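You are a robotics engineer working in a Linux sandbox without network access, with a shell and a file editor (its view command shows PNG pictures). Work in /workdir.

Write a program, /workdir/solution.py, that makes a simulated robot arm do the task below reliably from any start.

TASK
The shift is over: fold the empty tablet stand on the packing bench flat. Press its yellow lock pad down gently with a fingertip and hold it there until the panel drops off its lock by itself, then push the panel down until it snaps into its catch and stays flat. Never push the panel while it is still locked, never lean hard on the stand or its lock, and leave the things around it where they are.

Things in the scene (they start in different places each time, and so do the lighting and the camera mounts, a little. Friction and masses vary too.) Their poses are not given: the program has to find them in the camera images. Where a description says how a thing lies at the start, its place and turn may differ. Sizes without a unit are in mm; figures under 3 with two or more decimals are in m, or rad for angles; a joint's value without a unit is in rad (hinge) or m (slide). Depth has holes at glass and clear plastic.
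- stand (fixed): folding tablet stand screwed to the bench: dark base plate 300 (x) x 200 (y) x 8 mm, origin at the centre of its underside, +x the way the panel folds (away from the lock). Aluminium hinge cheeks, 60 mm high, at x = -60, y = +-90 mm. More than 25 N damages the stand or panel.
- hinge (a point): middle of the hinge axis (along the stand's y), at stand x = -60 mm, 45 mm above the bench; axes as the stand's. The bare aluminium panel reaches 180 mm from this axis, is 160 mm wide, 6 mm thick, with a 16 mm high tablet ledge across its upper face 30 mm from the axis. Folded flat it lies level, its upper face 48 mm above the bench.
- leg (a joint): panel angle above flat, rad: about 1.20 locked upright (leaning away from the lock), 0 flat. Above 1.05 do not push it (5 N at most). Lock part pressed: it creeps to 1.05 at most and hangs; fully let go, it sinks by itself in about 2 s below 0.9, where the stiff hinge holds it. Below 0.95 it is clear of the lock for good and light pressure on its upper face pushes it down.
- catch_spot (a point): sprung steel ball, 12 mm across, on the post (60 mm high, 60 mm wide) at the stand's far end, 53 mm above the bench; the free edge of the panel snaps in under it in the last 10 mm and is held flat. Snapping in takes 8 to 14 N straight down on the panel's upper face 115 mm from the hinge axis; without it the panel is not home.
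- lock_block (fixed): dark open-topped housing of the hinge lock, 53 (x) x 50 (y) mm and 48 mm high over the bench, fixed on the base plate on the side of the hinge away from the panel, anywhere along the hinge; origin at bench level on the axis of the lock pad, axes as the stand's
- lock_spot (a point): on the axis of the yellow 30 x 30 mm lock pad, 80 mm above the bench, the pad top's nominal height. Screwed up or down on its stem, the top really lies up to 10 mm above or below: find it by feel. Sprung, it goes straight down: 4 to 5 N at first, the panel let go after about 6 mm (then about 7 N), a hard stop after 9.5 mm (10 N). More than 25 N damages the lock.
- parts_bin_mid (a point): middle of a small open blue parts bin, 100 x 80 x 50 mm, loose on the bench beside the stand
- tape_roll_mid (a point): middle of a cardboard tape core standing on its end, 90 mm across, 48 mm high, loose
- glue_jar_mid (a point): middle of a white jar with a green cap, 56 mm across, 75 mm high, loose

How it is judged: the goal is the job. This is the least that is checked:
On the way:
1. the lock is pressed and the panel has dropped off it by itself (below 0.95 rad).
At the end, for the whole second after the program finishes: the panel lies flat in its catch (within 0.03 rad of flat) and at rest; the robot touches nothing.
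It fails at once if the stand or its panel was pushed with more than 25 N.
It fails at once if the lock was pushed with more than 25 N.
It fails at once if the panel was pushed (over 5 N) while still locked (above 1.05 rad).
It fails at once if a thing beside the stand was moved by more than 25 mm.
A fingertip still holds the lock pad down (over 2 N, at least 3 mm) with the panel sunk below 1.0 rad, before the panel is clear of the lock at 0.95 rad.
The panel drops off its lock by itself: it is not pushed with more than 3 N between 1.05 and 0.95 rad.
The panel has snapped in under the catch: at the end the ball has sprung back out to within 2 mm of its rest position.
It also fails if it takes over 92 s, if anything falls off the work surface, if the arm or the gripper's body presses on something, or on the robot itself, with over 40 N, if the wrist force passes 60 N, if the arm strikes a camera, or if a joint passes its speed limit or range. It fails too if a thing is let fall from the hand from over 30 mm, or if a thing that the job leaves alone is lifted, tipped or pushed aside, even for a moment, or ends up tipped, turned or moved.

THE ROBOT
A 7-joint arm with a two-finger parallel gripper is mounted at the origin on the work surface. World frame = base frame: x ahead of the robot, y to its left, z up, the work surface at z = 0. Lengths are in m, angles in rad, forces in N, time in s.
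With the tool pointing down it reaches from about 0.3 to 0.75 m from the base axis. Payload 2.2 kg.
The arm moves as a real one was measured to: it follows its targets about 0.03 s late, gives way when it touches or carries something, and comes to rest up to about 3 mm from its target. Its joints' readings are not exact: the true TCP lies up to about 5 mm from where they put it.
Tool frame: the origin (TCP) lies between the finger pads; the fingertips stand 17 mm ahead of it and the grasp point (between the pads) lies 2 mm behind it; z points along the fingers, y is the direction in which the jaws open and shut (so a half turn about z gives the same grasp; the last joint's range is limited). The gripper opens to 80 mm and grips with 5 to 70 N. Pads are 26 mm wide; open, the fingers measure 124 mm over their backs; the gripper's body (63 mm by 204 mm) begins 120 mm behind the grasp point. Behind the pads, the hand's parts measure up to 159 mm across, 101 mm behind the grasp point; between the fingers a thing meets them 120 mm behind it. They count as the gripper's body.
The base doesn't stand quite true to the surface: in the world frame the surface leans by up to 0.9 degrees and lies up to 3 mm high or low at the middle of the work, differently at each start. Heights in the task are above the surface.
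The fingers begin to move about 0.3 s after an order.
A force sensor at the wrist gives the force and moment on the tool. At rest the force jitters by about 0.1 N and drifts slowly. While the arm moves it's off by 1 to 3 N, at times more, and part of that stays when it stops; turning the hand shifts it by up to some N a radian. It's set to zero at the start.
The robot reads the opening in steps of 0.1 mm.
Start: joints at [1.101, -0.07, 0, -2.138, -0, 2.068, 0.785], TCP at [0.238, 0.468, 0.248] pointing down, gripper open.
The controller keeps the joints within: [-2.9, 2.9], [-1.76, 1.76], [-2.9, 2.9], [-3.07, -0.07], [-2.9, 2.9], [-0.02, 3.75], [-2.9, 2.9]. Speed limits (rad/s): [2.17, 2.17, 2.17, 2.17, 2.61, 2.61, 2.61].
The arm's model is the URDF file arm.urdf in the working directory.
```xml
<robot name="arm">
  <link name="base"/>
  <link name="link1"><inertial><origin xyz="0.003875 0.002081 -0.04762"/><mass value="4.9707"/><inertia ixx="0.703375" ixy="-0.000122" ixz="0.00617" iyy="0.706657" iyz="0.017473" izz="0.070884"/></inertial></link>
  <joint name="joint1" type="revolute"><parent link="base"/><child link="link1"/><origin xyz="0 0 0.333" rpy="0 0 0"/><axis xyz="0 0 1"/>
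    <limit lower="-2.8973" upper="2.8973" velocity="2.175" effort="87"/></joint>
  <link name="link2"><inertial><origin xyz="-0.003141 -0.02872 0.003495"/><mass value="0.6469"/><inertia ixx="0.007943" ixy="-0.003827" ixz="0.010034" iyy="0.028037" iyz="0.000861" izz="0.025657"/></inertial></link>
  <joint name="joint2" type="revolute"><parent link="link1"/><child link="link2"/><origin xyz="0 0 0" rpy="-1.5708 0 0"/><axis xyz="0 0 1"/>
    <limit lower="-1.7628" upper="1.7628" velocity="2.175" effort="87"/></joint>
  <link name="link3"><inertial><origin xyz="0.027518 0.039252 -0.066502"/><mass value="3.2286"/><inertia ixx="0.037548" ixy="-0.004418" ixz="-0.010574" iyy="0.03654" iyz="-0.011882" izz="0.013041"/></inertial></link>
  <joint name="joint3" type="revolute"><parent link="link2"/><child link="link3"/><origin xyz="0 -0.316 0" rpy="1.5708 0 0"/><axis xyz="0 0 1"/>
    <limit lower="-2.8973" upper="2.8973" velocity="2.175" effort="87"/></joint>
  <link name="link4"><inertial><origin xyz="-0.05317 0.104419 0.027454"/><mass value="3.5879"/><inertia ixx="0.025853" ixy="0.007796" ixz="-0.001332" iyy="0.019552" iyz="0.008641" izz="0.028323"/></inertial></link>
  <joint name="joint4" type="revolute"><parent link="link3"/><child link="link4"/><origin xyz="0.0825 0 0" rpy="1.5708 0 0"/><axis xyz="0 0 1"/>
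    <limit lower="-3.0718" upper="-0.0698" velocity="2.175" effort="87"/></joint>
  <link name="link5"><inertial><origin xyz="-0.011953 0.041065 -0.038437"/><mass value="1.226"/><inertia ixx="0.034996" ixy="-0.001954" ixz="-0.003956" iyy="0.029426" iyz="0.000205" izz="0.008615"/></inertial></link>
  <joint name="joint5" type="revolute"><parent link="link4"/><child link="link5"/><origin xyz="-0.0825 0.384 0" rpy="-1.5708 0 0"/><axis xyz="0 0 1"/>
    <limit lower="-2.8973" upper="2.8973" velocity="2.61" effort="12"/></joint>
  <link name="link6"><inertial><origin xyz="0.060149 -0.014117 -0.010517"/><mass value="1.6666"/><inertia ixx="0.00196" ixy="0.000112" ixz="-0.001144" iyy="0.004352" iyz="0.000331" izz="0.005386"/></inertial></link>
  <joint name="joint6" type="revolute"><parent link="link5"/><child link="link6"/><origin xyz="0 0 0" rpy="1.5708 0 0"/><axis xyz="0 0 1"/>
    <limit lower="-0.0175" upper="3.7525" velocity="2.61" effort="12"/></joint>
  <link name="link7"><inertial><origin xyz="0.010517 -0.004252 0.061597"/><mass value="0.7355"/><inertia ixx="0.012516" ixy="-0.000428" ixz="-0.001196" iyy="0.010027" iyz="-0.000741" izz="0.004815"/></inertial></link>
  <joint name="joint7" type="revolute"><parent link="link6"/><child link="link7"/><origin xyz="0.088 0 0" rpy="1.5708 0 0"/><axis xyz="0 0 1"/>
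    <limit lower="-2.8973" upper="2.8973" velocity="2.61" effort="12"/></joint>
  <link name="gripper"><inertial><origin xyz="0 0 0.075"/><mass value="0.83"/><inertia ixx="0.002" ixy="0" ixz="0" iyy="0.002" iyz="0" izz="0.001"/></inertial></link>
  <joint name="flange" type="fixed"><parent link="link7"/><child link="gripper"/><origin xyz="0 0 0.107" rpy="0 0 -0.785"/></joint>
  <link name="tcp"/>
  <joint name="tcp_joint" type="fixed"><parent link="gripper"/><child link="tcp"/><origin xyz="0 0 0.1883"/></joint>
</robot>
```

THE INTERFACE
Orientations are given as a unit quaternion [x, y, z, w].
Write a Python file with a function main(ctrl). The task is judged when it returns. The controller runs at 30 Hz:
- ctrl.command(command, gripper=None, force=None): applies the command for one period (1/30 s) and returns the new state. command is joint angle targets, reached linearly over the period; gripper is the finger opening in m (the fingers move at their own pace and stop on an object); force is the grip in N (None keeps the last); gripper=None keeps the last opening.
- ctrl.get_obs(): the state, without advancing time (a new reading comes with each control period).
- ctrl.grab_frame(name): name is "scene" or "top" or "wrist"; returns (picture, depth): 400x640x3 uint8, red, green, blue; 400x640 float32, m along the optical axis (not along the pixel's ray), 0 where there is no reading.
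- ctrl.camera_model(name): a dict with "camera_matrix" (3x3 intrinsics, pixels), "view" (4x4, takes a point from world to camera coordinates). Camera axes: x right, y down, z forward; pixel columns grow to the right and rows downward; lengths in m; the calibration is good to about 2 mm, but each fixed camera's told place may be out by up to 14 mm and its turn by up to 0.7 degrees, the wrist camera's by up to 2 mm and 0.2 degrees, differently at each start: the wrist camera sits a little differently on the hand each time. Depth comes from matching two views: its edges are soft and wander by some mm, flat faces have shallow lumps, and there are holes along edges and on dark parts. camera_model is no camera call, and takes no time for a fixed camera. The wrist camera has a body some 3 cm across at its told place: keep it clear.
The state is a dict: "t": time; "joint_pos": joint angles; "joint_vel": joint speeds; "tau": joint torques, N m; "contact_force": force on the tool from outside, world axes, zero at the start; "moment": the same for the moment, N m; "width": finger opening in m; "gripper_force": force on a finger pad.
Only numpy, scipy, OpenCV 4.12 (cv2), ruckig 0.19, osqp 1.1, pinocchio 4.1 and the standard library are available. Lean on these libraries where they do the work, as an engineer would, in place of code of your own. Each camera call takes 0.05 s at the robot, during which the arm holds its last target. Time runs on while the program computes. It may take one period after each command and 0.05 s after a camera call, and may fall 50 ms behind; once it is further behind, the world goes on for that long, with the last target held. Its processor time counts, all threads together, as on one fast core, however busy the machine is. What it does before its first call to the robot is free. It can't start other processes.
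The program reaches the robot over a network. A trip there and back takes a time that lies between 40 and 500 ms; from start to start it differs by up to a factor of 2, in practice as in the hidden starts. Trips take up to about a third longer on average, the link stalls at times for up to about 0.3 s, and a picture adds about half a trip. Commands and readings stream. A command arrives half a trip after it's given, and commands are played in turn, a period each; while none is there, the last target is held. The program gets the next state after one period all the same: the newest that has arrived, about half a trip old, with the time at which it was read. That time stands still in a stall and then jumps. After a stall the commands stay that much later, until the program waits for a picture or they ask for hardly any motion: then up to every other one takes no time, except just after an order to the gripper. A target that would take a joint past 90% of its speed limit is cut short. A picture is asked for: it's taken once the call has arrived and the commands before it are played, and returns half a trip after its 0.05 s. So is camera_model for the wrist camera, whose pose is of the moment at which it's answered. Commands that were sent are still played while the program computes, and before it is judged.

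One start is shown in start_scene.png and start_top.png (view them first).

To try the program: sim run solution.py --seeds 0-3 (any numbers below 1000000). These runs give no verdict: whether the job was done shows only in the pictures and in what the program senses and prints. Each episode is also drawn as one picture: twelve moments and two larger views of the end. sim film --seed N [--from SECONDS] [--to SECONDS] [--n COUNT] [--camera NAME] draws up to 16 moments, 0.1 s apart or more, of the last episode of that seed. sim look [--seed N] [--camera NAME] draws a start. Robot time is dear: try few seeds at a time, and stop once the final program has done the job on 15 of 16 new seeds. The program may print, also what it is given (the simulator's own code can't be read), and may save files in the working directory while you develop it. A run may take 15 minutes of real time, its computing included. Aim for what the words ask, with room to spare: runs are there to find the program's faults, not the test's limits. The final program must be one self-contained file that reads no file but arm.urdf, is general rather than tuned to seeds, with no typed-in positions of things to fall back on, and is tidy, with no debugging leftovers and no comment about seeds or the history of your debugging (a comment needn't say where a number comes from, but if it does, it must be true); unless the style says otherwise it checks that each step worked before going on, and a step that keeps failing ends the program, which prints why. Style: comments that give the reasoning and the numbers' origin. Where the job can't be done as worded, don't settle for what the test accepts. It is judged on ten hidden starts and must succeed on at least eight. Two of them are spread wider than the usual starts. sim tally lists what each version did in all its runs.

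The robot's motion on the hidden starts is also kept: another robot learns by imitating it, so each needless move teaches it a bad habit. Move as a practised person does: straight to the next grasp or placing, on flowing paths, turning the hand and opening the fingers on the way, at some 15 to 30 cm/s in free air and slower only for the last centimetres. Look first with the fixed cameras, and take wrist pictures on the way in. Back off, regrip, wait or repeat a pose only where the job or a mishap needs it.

View /workdir/start_scene.png

View /workdir/start_top.png

```bash
cd /workdir; ls -la; sim --help; sim run --help; sim film --help; sim look --help; python -V; nproc
```

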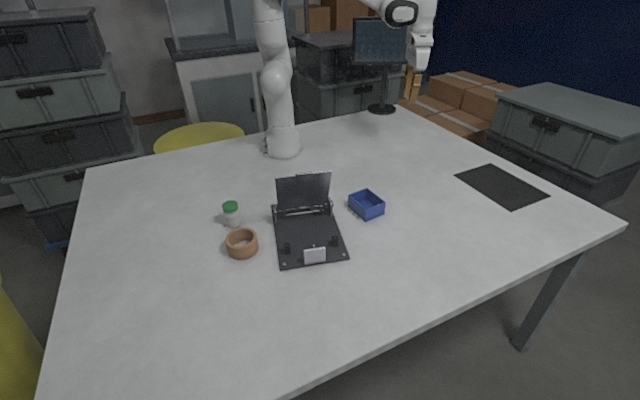

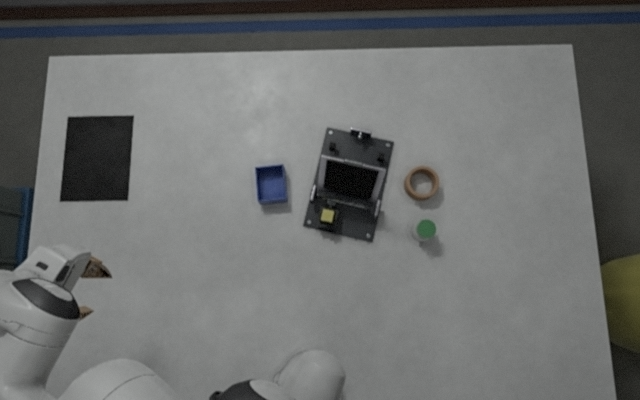

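```text
total 616
drwxr-xr-x  3 agent agent   4096 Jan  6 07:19 .
drwxr-xr-x 23 root  root    4096 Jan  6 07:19 ..
-rw-r--r--  1 agent agent   3568 Jan  1  1970 arm.urdf
drwxr-xr-x  2 agent agent   4096 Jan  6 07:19 pics
-rw-r--r--  1 agent agent 323013 Jan  1  1970 start_scene.png
-rw-r--r--  1 agent agent 290009 Jan  1  1970 start_top.png
usage: sim [-h] {run,look,film,tally} ...

positional arguments:
  {run,look,film,tally}

options:
  -h, --help            show this help message and exit
usage: sim run [-h] [--seeds SEEDS] [--film] program

positional arguments:
  program

options:
  -h, --help     show this help message and exit
  --seeds SEEDS
  --film
usage: sim film [-h] [--seed SEED] [--from START] [--to STOP] [--n N]
                [--camera CAMERA]

options:
  -h, --help       show this help message and exit
  --seed SEED
  --from START
  --to STOP
  --n N
  --camera CAMERA
usage: sim look [-h] [--seed SEED] [--camera CAMERA]

options:
  -h, --help       show this help message and exit
  --seed SEED
  --camera CAMERA
Python 3.13.15
4
```

```bash
cd /workdir; mkdir -p data; cat > grab.py <<'E'
import numpy as np, pickle, time
def main(ctrl):
    d={}
    o=ctrl.get_obs(); print(o)
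    for n in ("top","scene","wrist"):
        d[n]=ctrl.grab_frame(n)+(ctrl.camera_model(n),)
        print(n,d[n][2],ctrl.get_obs()['t'])
    d['obs']=o
    import os
    k=len(os.listdir('data'))
    pickle.dump(d,open(f'data/s{time.time_ns()}.pkl','wb'))
E
sim run grab.py --seeds 0-7 > grab.log; head -70 grab.log; ls data pics; sim look --seed 1 --camera wrist
```

```text
seed 0: ran (2.76 s)
  peaks (forces smoothed over 0.04 s; joint_speed as a share of its limit): {'wrist_N': 0.02, 'joint_speed': 0.0}
  printed:
    {'t': 0.0, 'joint_pos': array([ 1.10077367e+00, -7.09269538e-02,  1.89071572e-05, -2.14067225e+00,
            1.54450704e-05,  2.06797854e+00,  7.85026823e-01]), 'joint_vel': array([-0.00286505, -0.00116314, -0.00242029,  0.00022184,  0.00156425,
            0.00440044,  0.00016371]), 'tau': array([-4.98634106e-03, -2.85079400e+01, -9.03946012e-02,  2.35818549e+01,
            5.42481571e-01,  2.67691618e+00,  8.28750248e-02]), 'contact_force': array([0., 0., 0.]), 'moment': array([-0.00268271, -0.00173528, -0.00403522]), 'gripper_force': 0.0, 'width': 0.08046}
    top {'camera_matrix': array([[443.08379173,   0.        , 317.48656787],
           [  0.        , 443.08379173, 199.21983323],
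           [  0.        ,   0.        ,   1.        ]]), 'view': array([[-0.03031859, -0.99947842, -0.0111203 , -0.04239374],
           [-0.9778374 ,  0.03196424, -0.20691134,  0.50428712],
           [ 0.20715888,  0.00460059, -0.9782965 ,  1.16716564],
           [ 0.        ,  0.        ,  0.        ,  1.        ]])} 0.2917
    scene {'camera_matrix': array([[326.0873393 ,   0.        , 316.1515068 ],
           [  0.        , 326.0873393 , 193.97392205],
           [  0.        ,   0.        ,   1.        ]]), 'view': array([[ 0.42710823,  0.90408561,  0.01441392, -0.16790824],
           [ 0.5515659 , -0.24787293, -0.79645092, -0.20897938],
           [-0.716487  ,  0.34812097, -0.60453137,  1.47040538],
           [ 0.        ,  0.        ,  0.        ,  1.        ]])} 0.7
    wrist {'camera_matrix': array([[431.19029702,   0.        , 325.95541274],
           [  0.        , 431.19029702, 199.47185152],
           [  0.        ,   0.        ,   1.        ]]), 'view': array([[ 8.91472315e-01, -4.53074383e-01,  8.45919549e-04,
             7.90459772e-03],
           [-4.38896749e-01, -8.63109870e-01,  2.49821930e-01,
             4.76020539e-01],
           [-1.12457795e-01, -2.23080606e-01, -9.68291427e-01,
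             5.52503292e-01],
           [ 0.00000000e+00,  0.00000000e+00,  0.00000000e+00,
             1.00000000e+00]])} 1.3417
seed 1: ran (2.58 s)
  peaks (forces smoothed over 0.04 s; joint_speed as a share of its limit): {'wrist_N': 0.02, 'joint_speed': 0.0}
  printed:
    {'t': 0.0, 'joint_pos': array([ 1.10081411e+00, -7.09149384e-02, -2.22952005e-06, -2.14068853e+00,
            1.99879035e-05,  2.06801914e+00,  7.84993003e-01]), 'joint_vel': array([-0.00240841,  0.00043639,  0.00277678,  0.00282908,  0.00172556,
            0.00228235,  0.00093525]), 'tau': array([ -0.22040251, -28.13464963,  -0.31019281,  23.68261813,
             0.54804216,   2.70977129,   0.08461256]), 'contact_force': array([0., 0., 0.]), 'moment': array([ 0.00398199, -0.00911062,  0.00269547]), 'gripper_force': 0.0, 'width': 0.08046}
    top {'camera_matrix': array([[443.08379173,   0.        , 317.48656787],
           [  0.        , 443.08379173, 199.21983323],
           [  0.        ,   0.        ,   1.        ]]), 'view': array([[-0.03901417, -0.9991478 , -0.01347457, -0.01252617],
           [-0.978319  ,  0.04093876, -0.20301712,  0.49036049],
           [ 0.20339574,  0.00526189, -0.97908247,  1.18626215],
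           [ 0.        ,  0.        ,  0.        ,  1.        ]])} 0.25
    scene {'camera_matrix': array([[326.0873393 ,   0.        , 316.1515068 ],
           [  0.        , 326.0873393 , 193.97392205],
           [  0.        ,   0.        ,   1.        ]]), 'view': array([[ 0.4483514 ,  0.89384163,  0.00530649, -0.18692192],
           [ 0.51739039, -0.25467312, -0.81697539, -0.20992364],
           [-0.72889519,  0.36903759, -0.57664812,  1.45771308],
           [ 0.        ,  0.        ,  0.        ,  1.        ]])} 0.6083
    wrist {'camera_matrix': array([[431.19029702,   0.        , 325.95541274],
           [  0.        , 431.19029702, 199.47185152],
           [  0.        ,   0.        ,   1.        ]]), 'view': array([[ 8.91484236e-01, -4.53050925e-01,  8.46502604e-04,
             7.90305693e-03],
           [-4.38874117e-01, -8.63121251e-01,  2.49822369e-01,
             4.76018339e-01],
           [-1.12451621e-01, -2.23084211e-01, -9.68291313e-01,
             5.52507711e-01],
           [ 0.00000000e+00,  0.00000000e+00,  0.00000000e+00,
             1.00000000e+00]])} 1.175
seed 2: ran (2.65 s)
  peaks (forces smoothed over 0.04 s; joint_speed as a share of its limit): {'wrist_N': 0.02, 'joint_speed': 0.0}
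  printed:
    {'t': 0.0, 'joint_pos': array([ 1.10080503e+00, -7.09097425e-02,  4.36612952e-06, -2.14067375e+00,
            2.05688953e-06,  2.06803888e+00,  7.85004329e-01]), 'joint_vel': array([ 0.00173769,  0.00146938,  0.00162331, -0.00210218,  0.00113639,
            0.00094429,  0.00055231]), 'tau': array([  0.05042603, -28.59097331,  -0.0400571 ,  23.55959178,
             0.54440562,   2.67030314,   0.07489857]), 'contact_force': array([0., 0., 0.]), 'moment': array([ 0.00100285,  0.00523194, -0.00284951]), 'gripper_force': 0.0, 'width': 0.08046}
    top {'camera_matrix': array([[443.08379173,   0.        , 317.48656787],
           [  0.        , 443.08379173, 199.21983323],
           [  0.        ,   0.        ,   1.        ]]), 'view': array([[-0.10019088, -0.99491431, -0.0103584 , -0.00281665],
           [-0.9709751 ,  0.10004202, -0.21725321,  0.5106197 ],
           [ 0.2171846 , -0.01170904, -0.97606032,  1.18845856],
data:
s1799220012690756370.pkl
s1799220012714534107.pkl
s1799220012748740691.pkl
s1799220012832358591.pkl
s1799220017068142761.pkl
s1799220017384168497.pkl
s1799220017468381167.pkl
s1799220017493603385.pkl

pics:
picture: /workdir/pics/look_1.png
```

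```bash
cd /workdir; cat > v.py <<'E'
import pickle,glob,numpy as np,cv2
fs=sorted(glob.glob('data/s*.pkl'))
T=[];S=[];D=[]
for f in fs:
    d=pickle.load(open(f,'rb'))
    im,de,m=d['top']
    T.append(im[60:300,170:490])
    K=m['camera_matrix'];V=np.linalg.inv(m['view'])
    v,u=np.mgrid[:400,:640]
    P=np.stack([(u-K[0,2])/K[0,0]*de,(v-K[1,2])/K[1,1]*de,de],-1)@V[:3,:3].T+V[:3,3]
    z=cv2.applyColorMap(np.clip((P[...,2]+.02)/.25*255,0,255).astype(np.uint8),cv2.COLORMAP_TURBO)[...,::-1].copy(); z[de==0]=0
    D.append(z[60:300,170:490])
    S.append(d['scene'][0][100:340,160:480])
    print(V[:3,3])
for n,A in(('T',T),('S',S),('D',D)):
    cv2.imwrite(f'{n}.png',cv2.resize(np.vstack([np.hstack(A[:4]),np.hstack(A[4:8])]),None,fx=1.5,fy=1.5)[...,::-1])
E
python v.py
```

View /workdir/T.png

View /workdir/D.png

View /workdir/S.png

View /workdir/pics/look_1.png

```text
[ 0.23740191 -0.03997004  1.27091184]
[ 0.23795962 -0.03883222  1.26083127]
[ 0.2339735  -0.04851451  1.26528773]
[ 0.25003677 -0.06386043  1.24570535]
[ 0.23676459 -0.04671278  1.24699002]
[ 0.20835868 -0.06867054  1.24318073]
[ 0.23611961 -0.05079627  1.26293622]
[ 0.27350193 -0.05791948  1.26054677]
```

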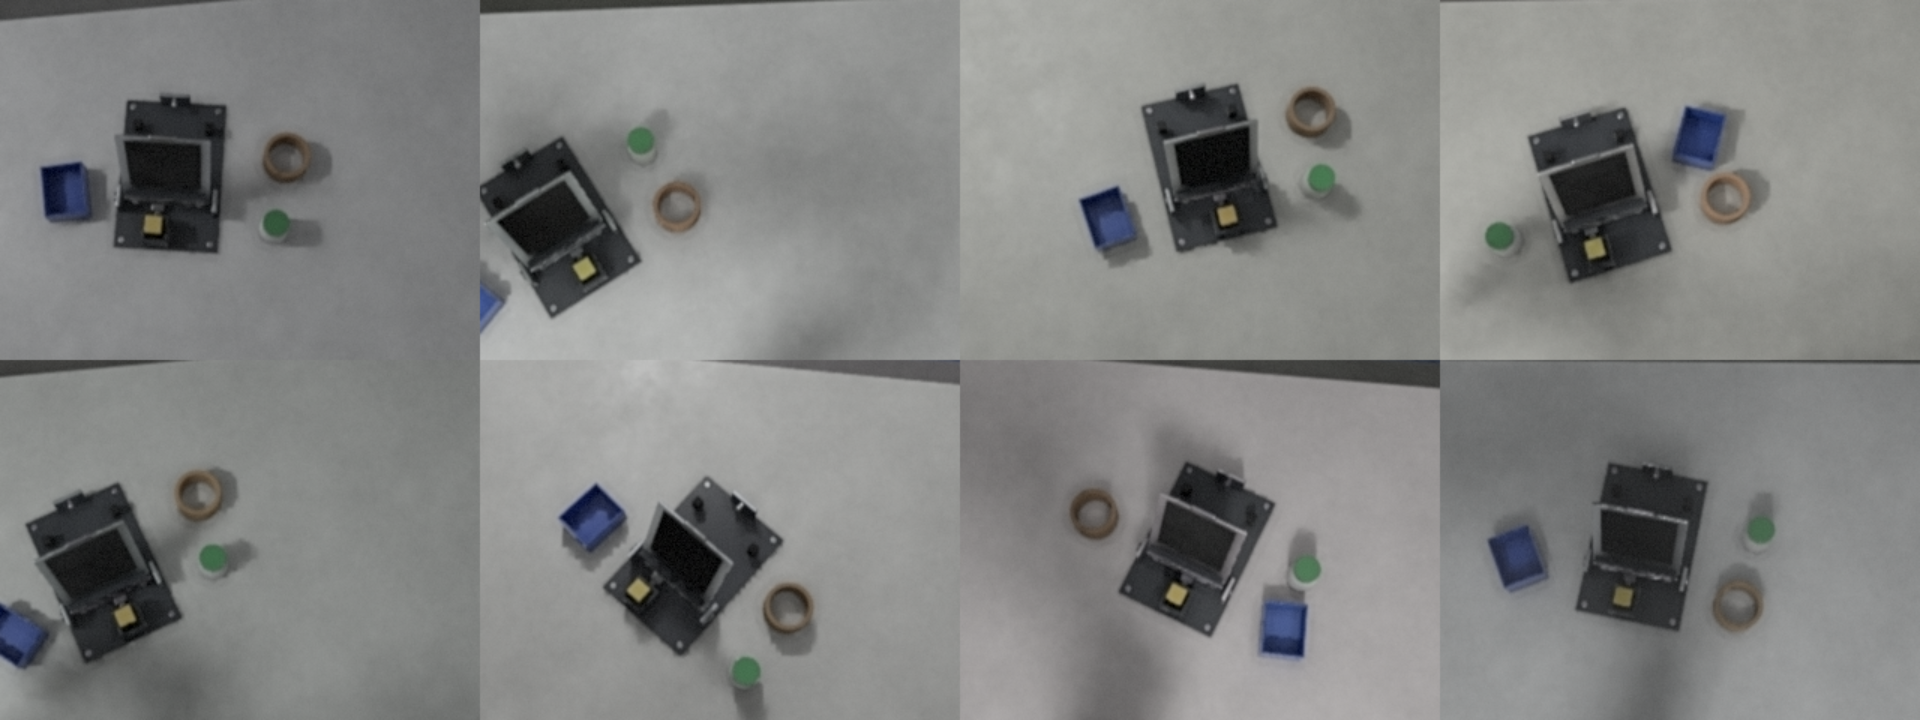

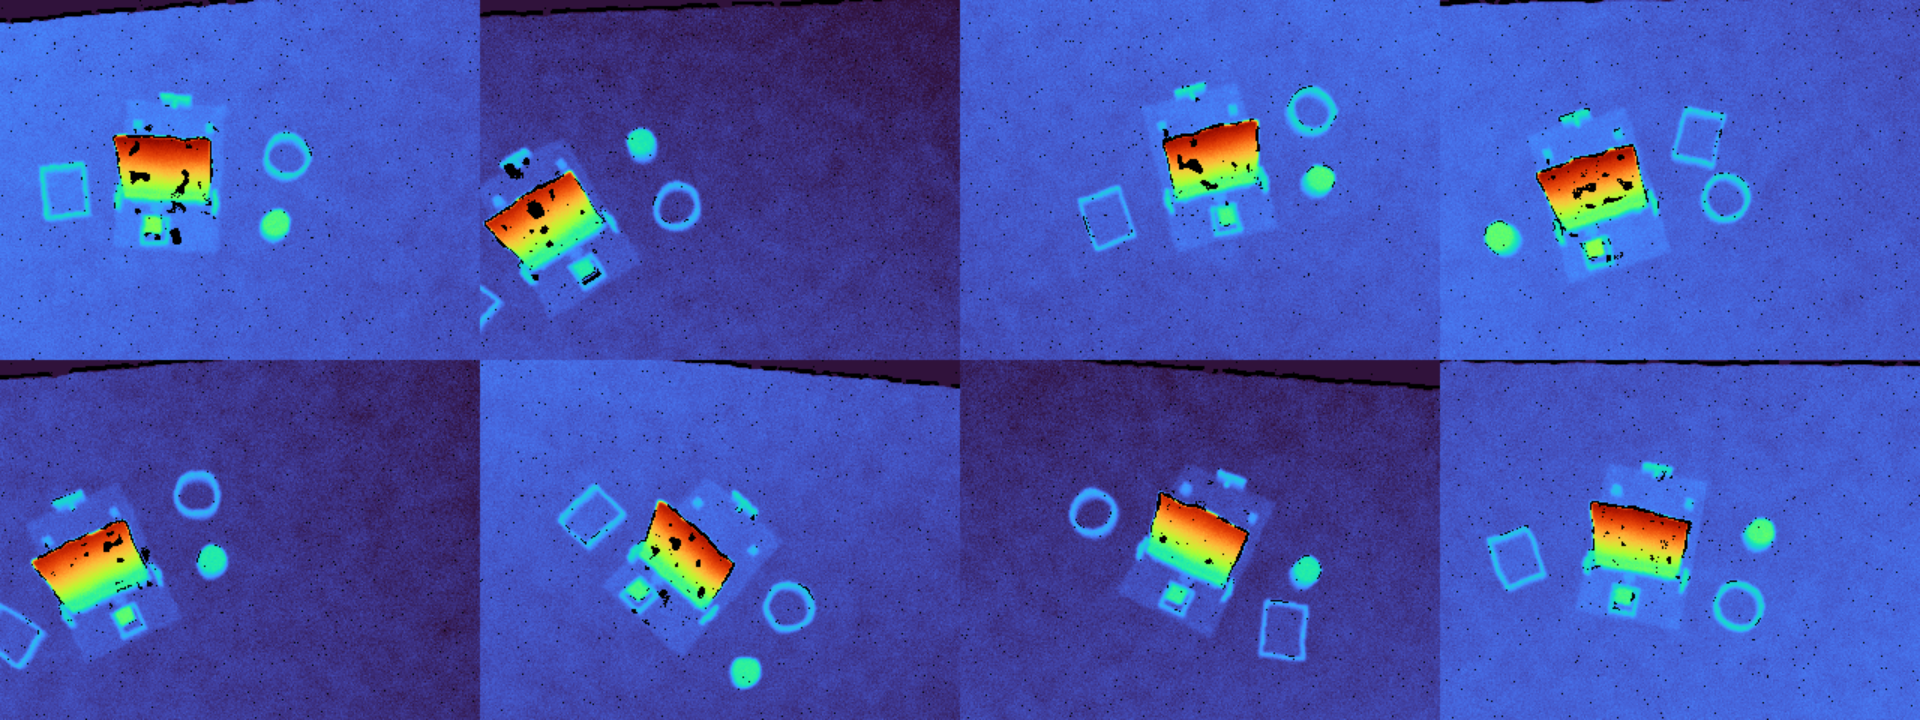

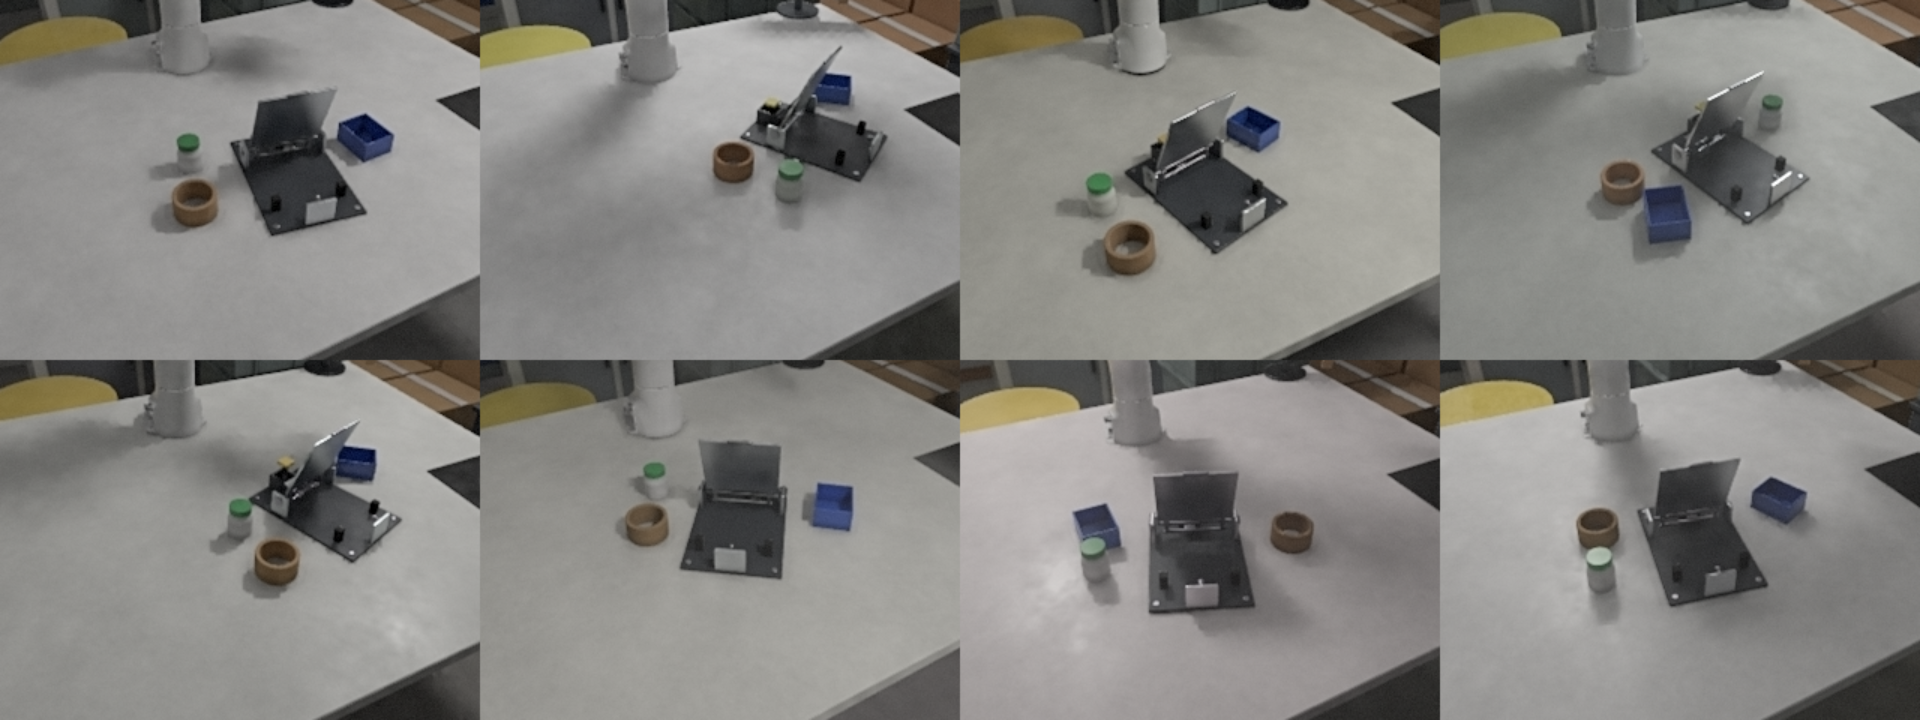

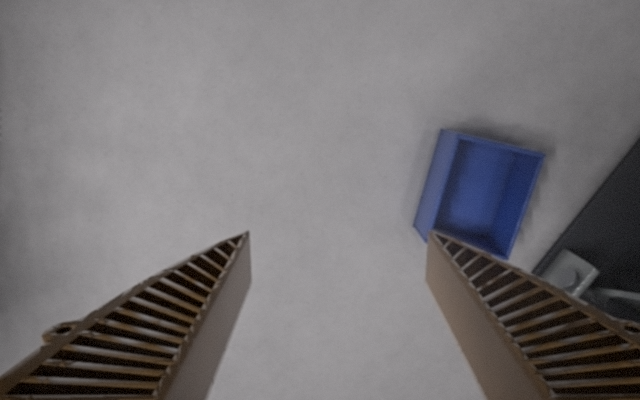

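```bash
cd /workdir; cat > g.py <<'E'
import pickle,glob,numpy as np,cv2,pinocchio as pin
np.set_printoptions(precision=4,suppress=True)
m=pin.buildModelFromUrdf('arm.urdf');dd=m.createData()
fs=sorted(glob.glob('data/s*.pkl'))
for f in fs[:3]:
    d=pickle.load(open(f,'rb'))
    pin.framesForwardKinematics(m,dd,d['obs']['joint_pos']);T=dd.oMf[m.getFrameId('tcp')].homogeneous
    print(T);C=np.linalg.inv(T)@np.linalg.inv(d['wrist'][2]['view']);print(C)
    print(np.linalg.inv(d['scene'][2]['view'])[:3,3])
im,de,mm=d['wrist'];K=mm['camera_matrix']
v,u=np.mgrid[:400,:640]
P=np.stack([(u-K[0,2])/K[0,0]*de,(v-K[1,2])/K[1,1]*de,de],-1)@C[:3,:3].T+C[:3,3]
for (a,b) in[(246,238),(240,260),(200,300),(100,380),(200,380)]: print(P[b,a],de[b,a])
z=cv2.applyColorMap(np.clip(de/.6*255,0,255).astype(np.uint8),cv2.COLORMAP_TURBO)
cv2.imwrite('W.png',np.hstack([im[...,::-1],z]))
E
python g.py; grep -E "^seed|^ +\[.*\]\)\} " grab.log
```

View /workdir/W.png

```text
[[ 0.4529  0.8916 -0.0008  0.2373]
 [ 0.8916 -0.4529 -0.0015  0.4672]
 [-0.0017 -0.     -1.      0.2473]
 [ 0.      0.      0.      1.    ]]
[[-0.0002 -0.9687 -0.2482  0.0746]
 [ 1.     -0.0004  0.0008 -0.0081]
 [-0.0009 -0.2482  0.9687 -0.1689]
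 [ 0.      0.      0.      1.    ]]
[ 1.2552 -0.4005  0.7011]
[[ 0.4529  0.8916 -0.0008  0.2373]
 [ 0.8916 -0.4529 -0.0016  0.4672]
 [-0.0018 -0.     -1.      0.2473]
 [ 0.      0.      0.      1.    ]]
[[-0.0002 -0.9687 -0.2481  0.0746]
 [ 1.     -0.0004  0.0008 -0.0081]
 [-0.0009 -0.2481  0.9687 -0.1689]
 [ 0.      0.      0.      1.    ]]
[ 1.2549 -0.4243  0.6701]
[[ 0.453   0.8915 -0.0008  0.2374]
 [ 0.8915 -0.453  -0.0015  0.4672]
 [-0.0017 -0.0001 -1.      0.2473]
 [ 0.      0.      0.      1.    ]]
[[-0.0002 -0.9687 -0.2481  0.0746]
 [ 1.     -0.0004  0.0008 -0.0081]
 [-0.0009 -0.2481  0.9687 -0.1689]
 [ 0.      0.      0.      1.    ]]
[ 1.2483 -0.4099  0.7126]
[ 0.0143 -0.0414  0.0017] 0.18016696
[ 0.0113 -0.0409 -0.0149] 0.16486917
[ 0.0132 -0.0459 -0.0508] 0.12960099
[ 0.0148 -0.056  -0.0897] 0.09155006
[ 0.0015 -0.0407 -0.0722] 0.111811884
seed 0: ran (2.76 s)
           [ 0.        ,  0.        ,  0.        ,  1.        ]])} 0.2917
           [ 0.        ,  0.        ,  0.        ,  1.        ]])} 0.7
seed 1: ran (2.58 s)
           [ 0.        ,  0.        ,  0.        ,  1.        ]])} 0.25
           [ 0.        ,  0.        ,  0.        ,  1.        ]])} 0.6083
seed 2: ran (2.65 s)
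           [ 0.        ,  0.        ,  0.        ,  1.        ]])} 0.2667
           [ 0.        ,  0.        ,  0.        ,  1.        ]])} 0.6417
seed 3: ran (2.73 s)
           [ 0.        ,  0.        ,  0.        ,  1.        ]])} 0.2833
           [ 0.        ,  0.        ,  0.        ,  1.        ]])} 0.675
seed 4: ran (2.67 s)
           [ 0.        ,  0.        ,  0.        ,  1.        ]])} 0.275
           [ 0.        ,  0.        ,  0.        ,  1.        ]])} 0.6583
seed 5: ran (2.45 s)
           [ 0.        ,  0.        ,  0.        ,  1.        ]])} 0.2333
           [ 0.        ,  0.        ,  0.        ,  1.        ]])} 0.55
seed 6: ran (3.02 s)
           [ 0.        ,  0.        ,  0.        ,  1.        ]])} 0.3333
           [ 0.        ,  0.        ,  0.        ,  1.        ]])} 0.8083
seed 7: ran (2.83 s)
           [ 0.        ,  0.        ,  0.        ,  1.        ]])} 0.3083
           [ 0.        ,  0.        ,  0.        ,  1.        ]])} 0.7333
```

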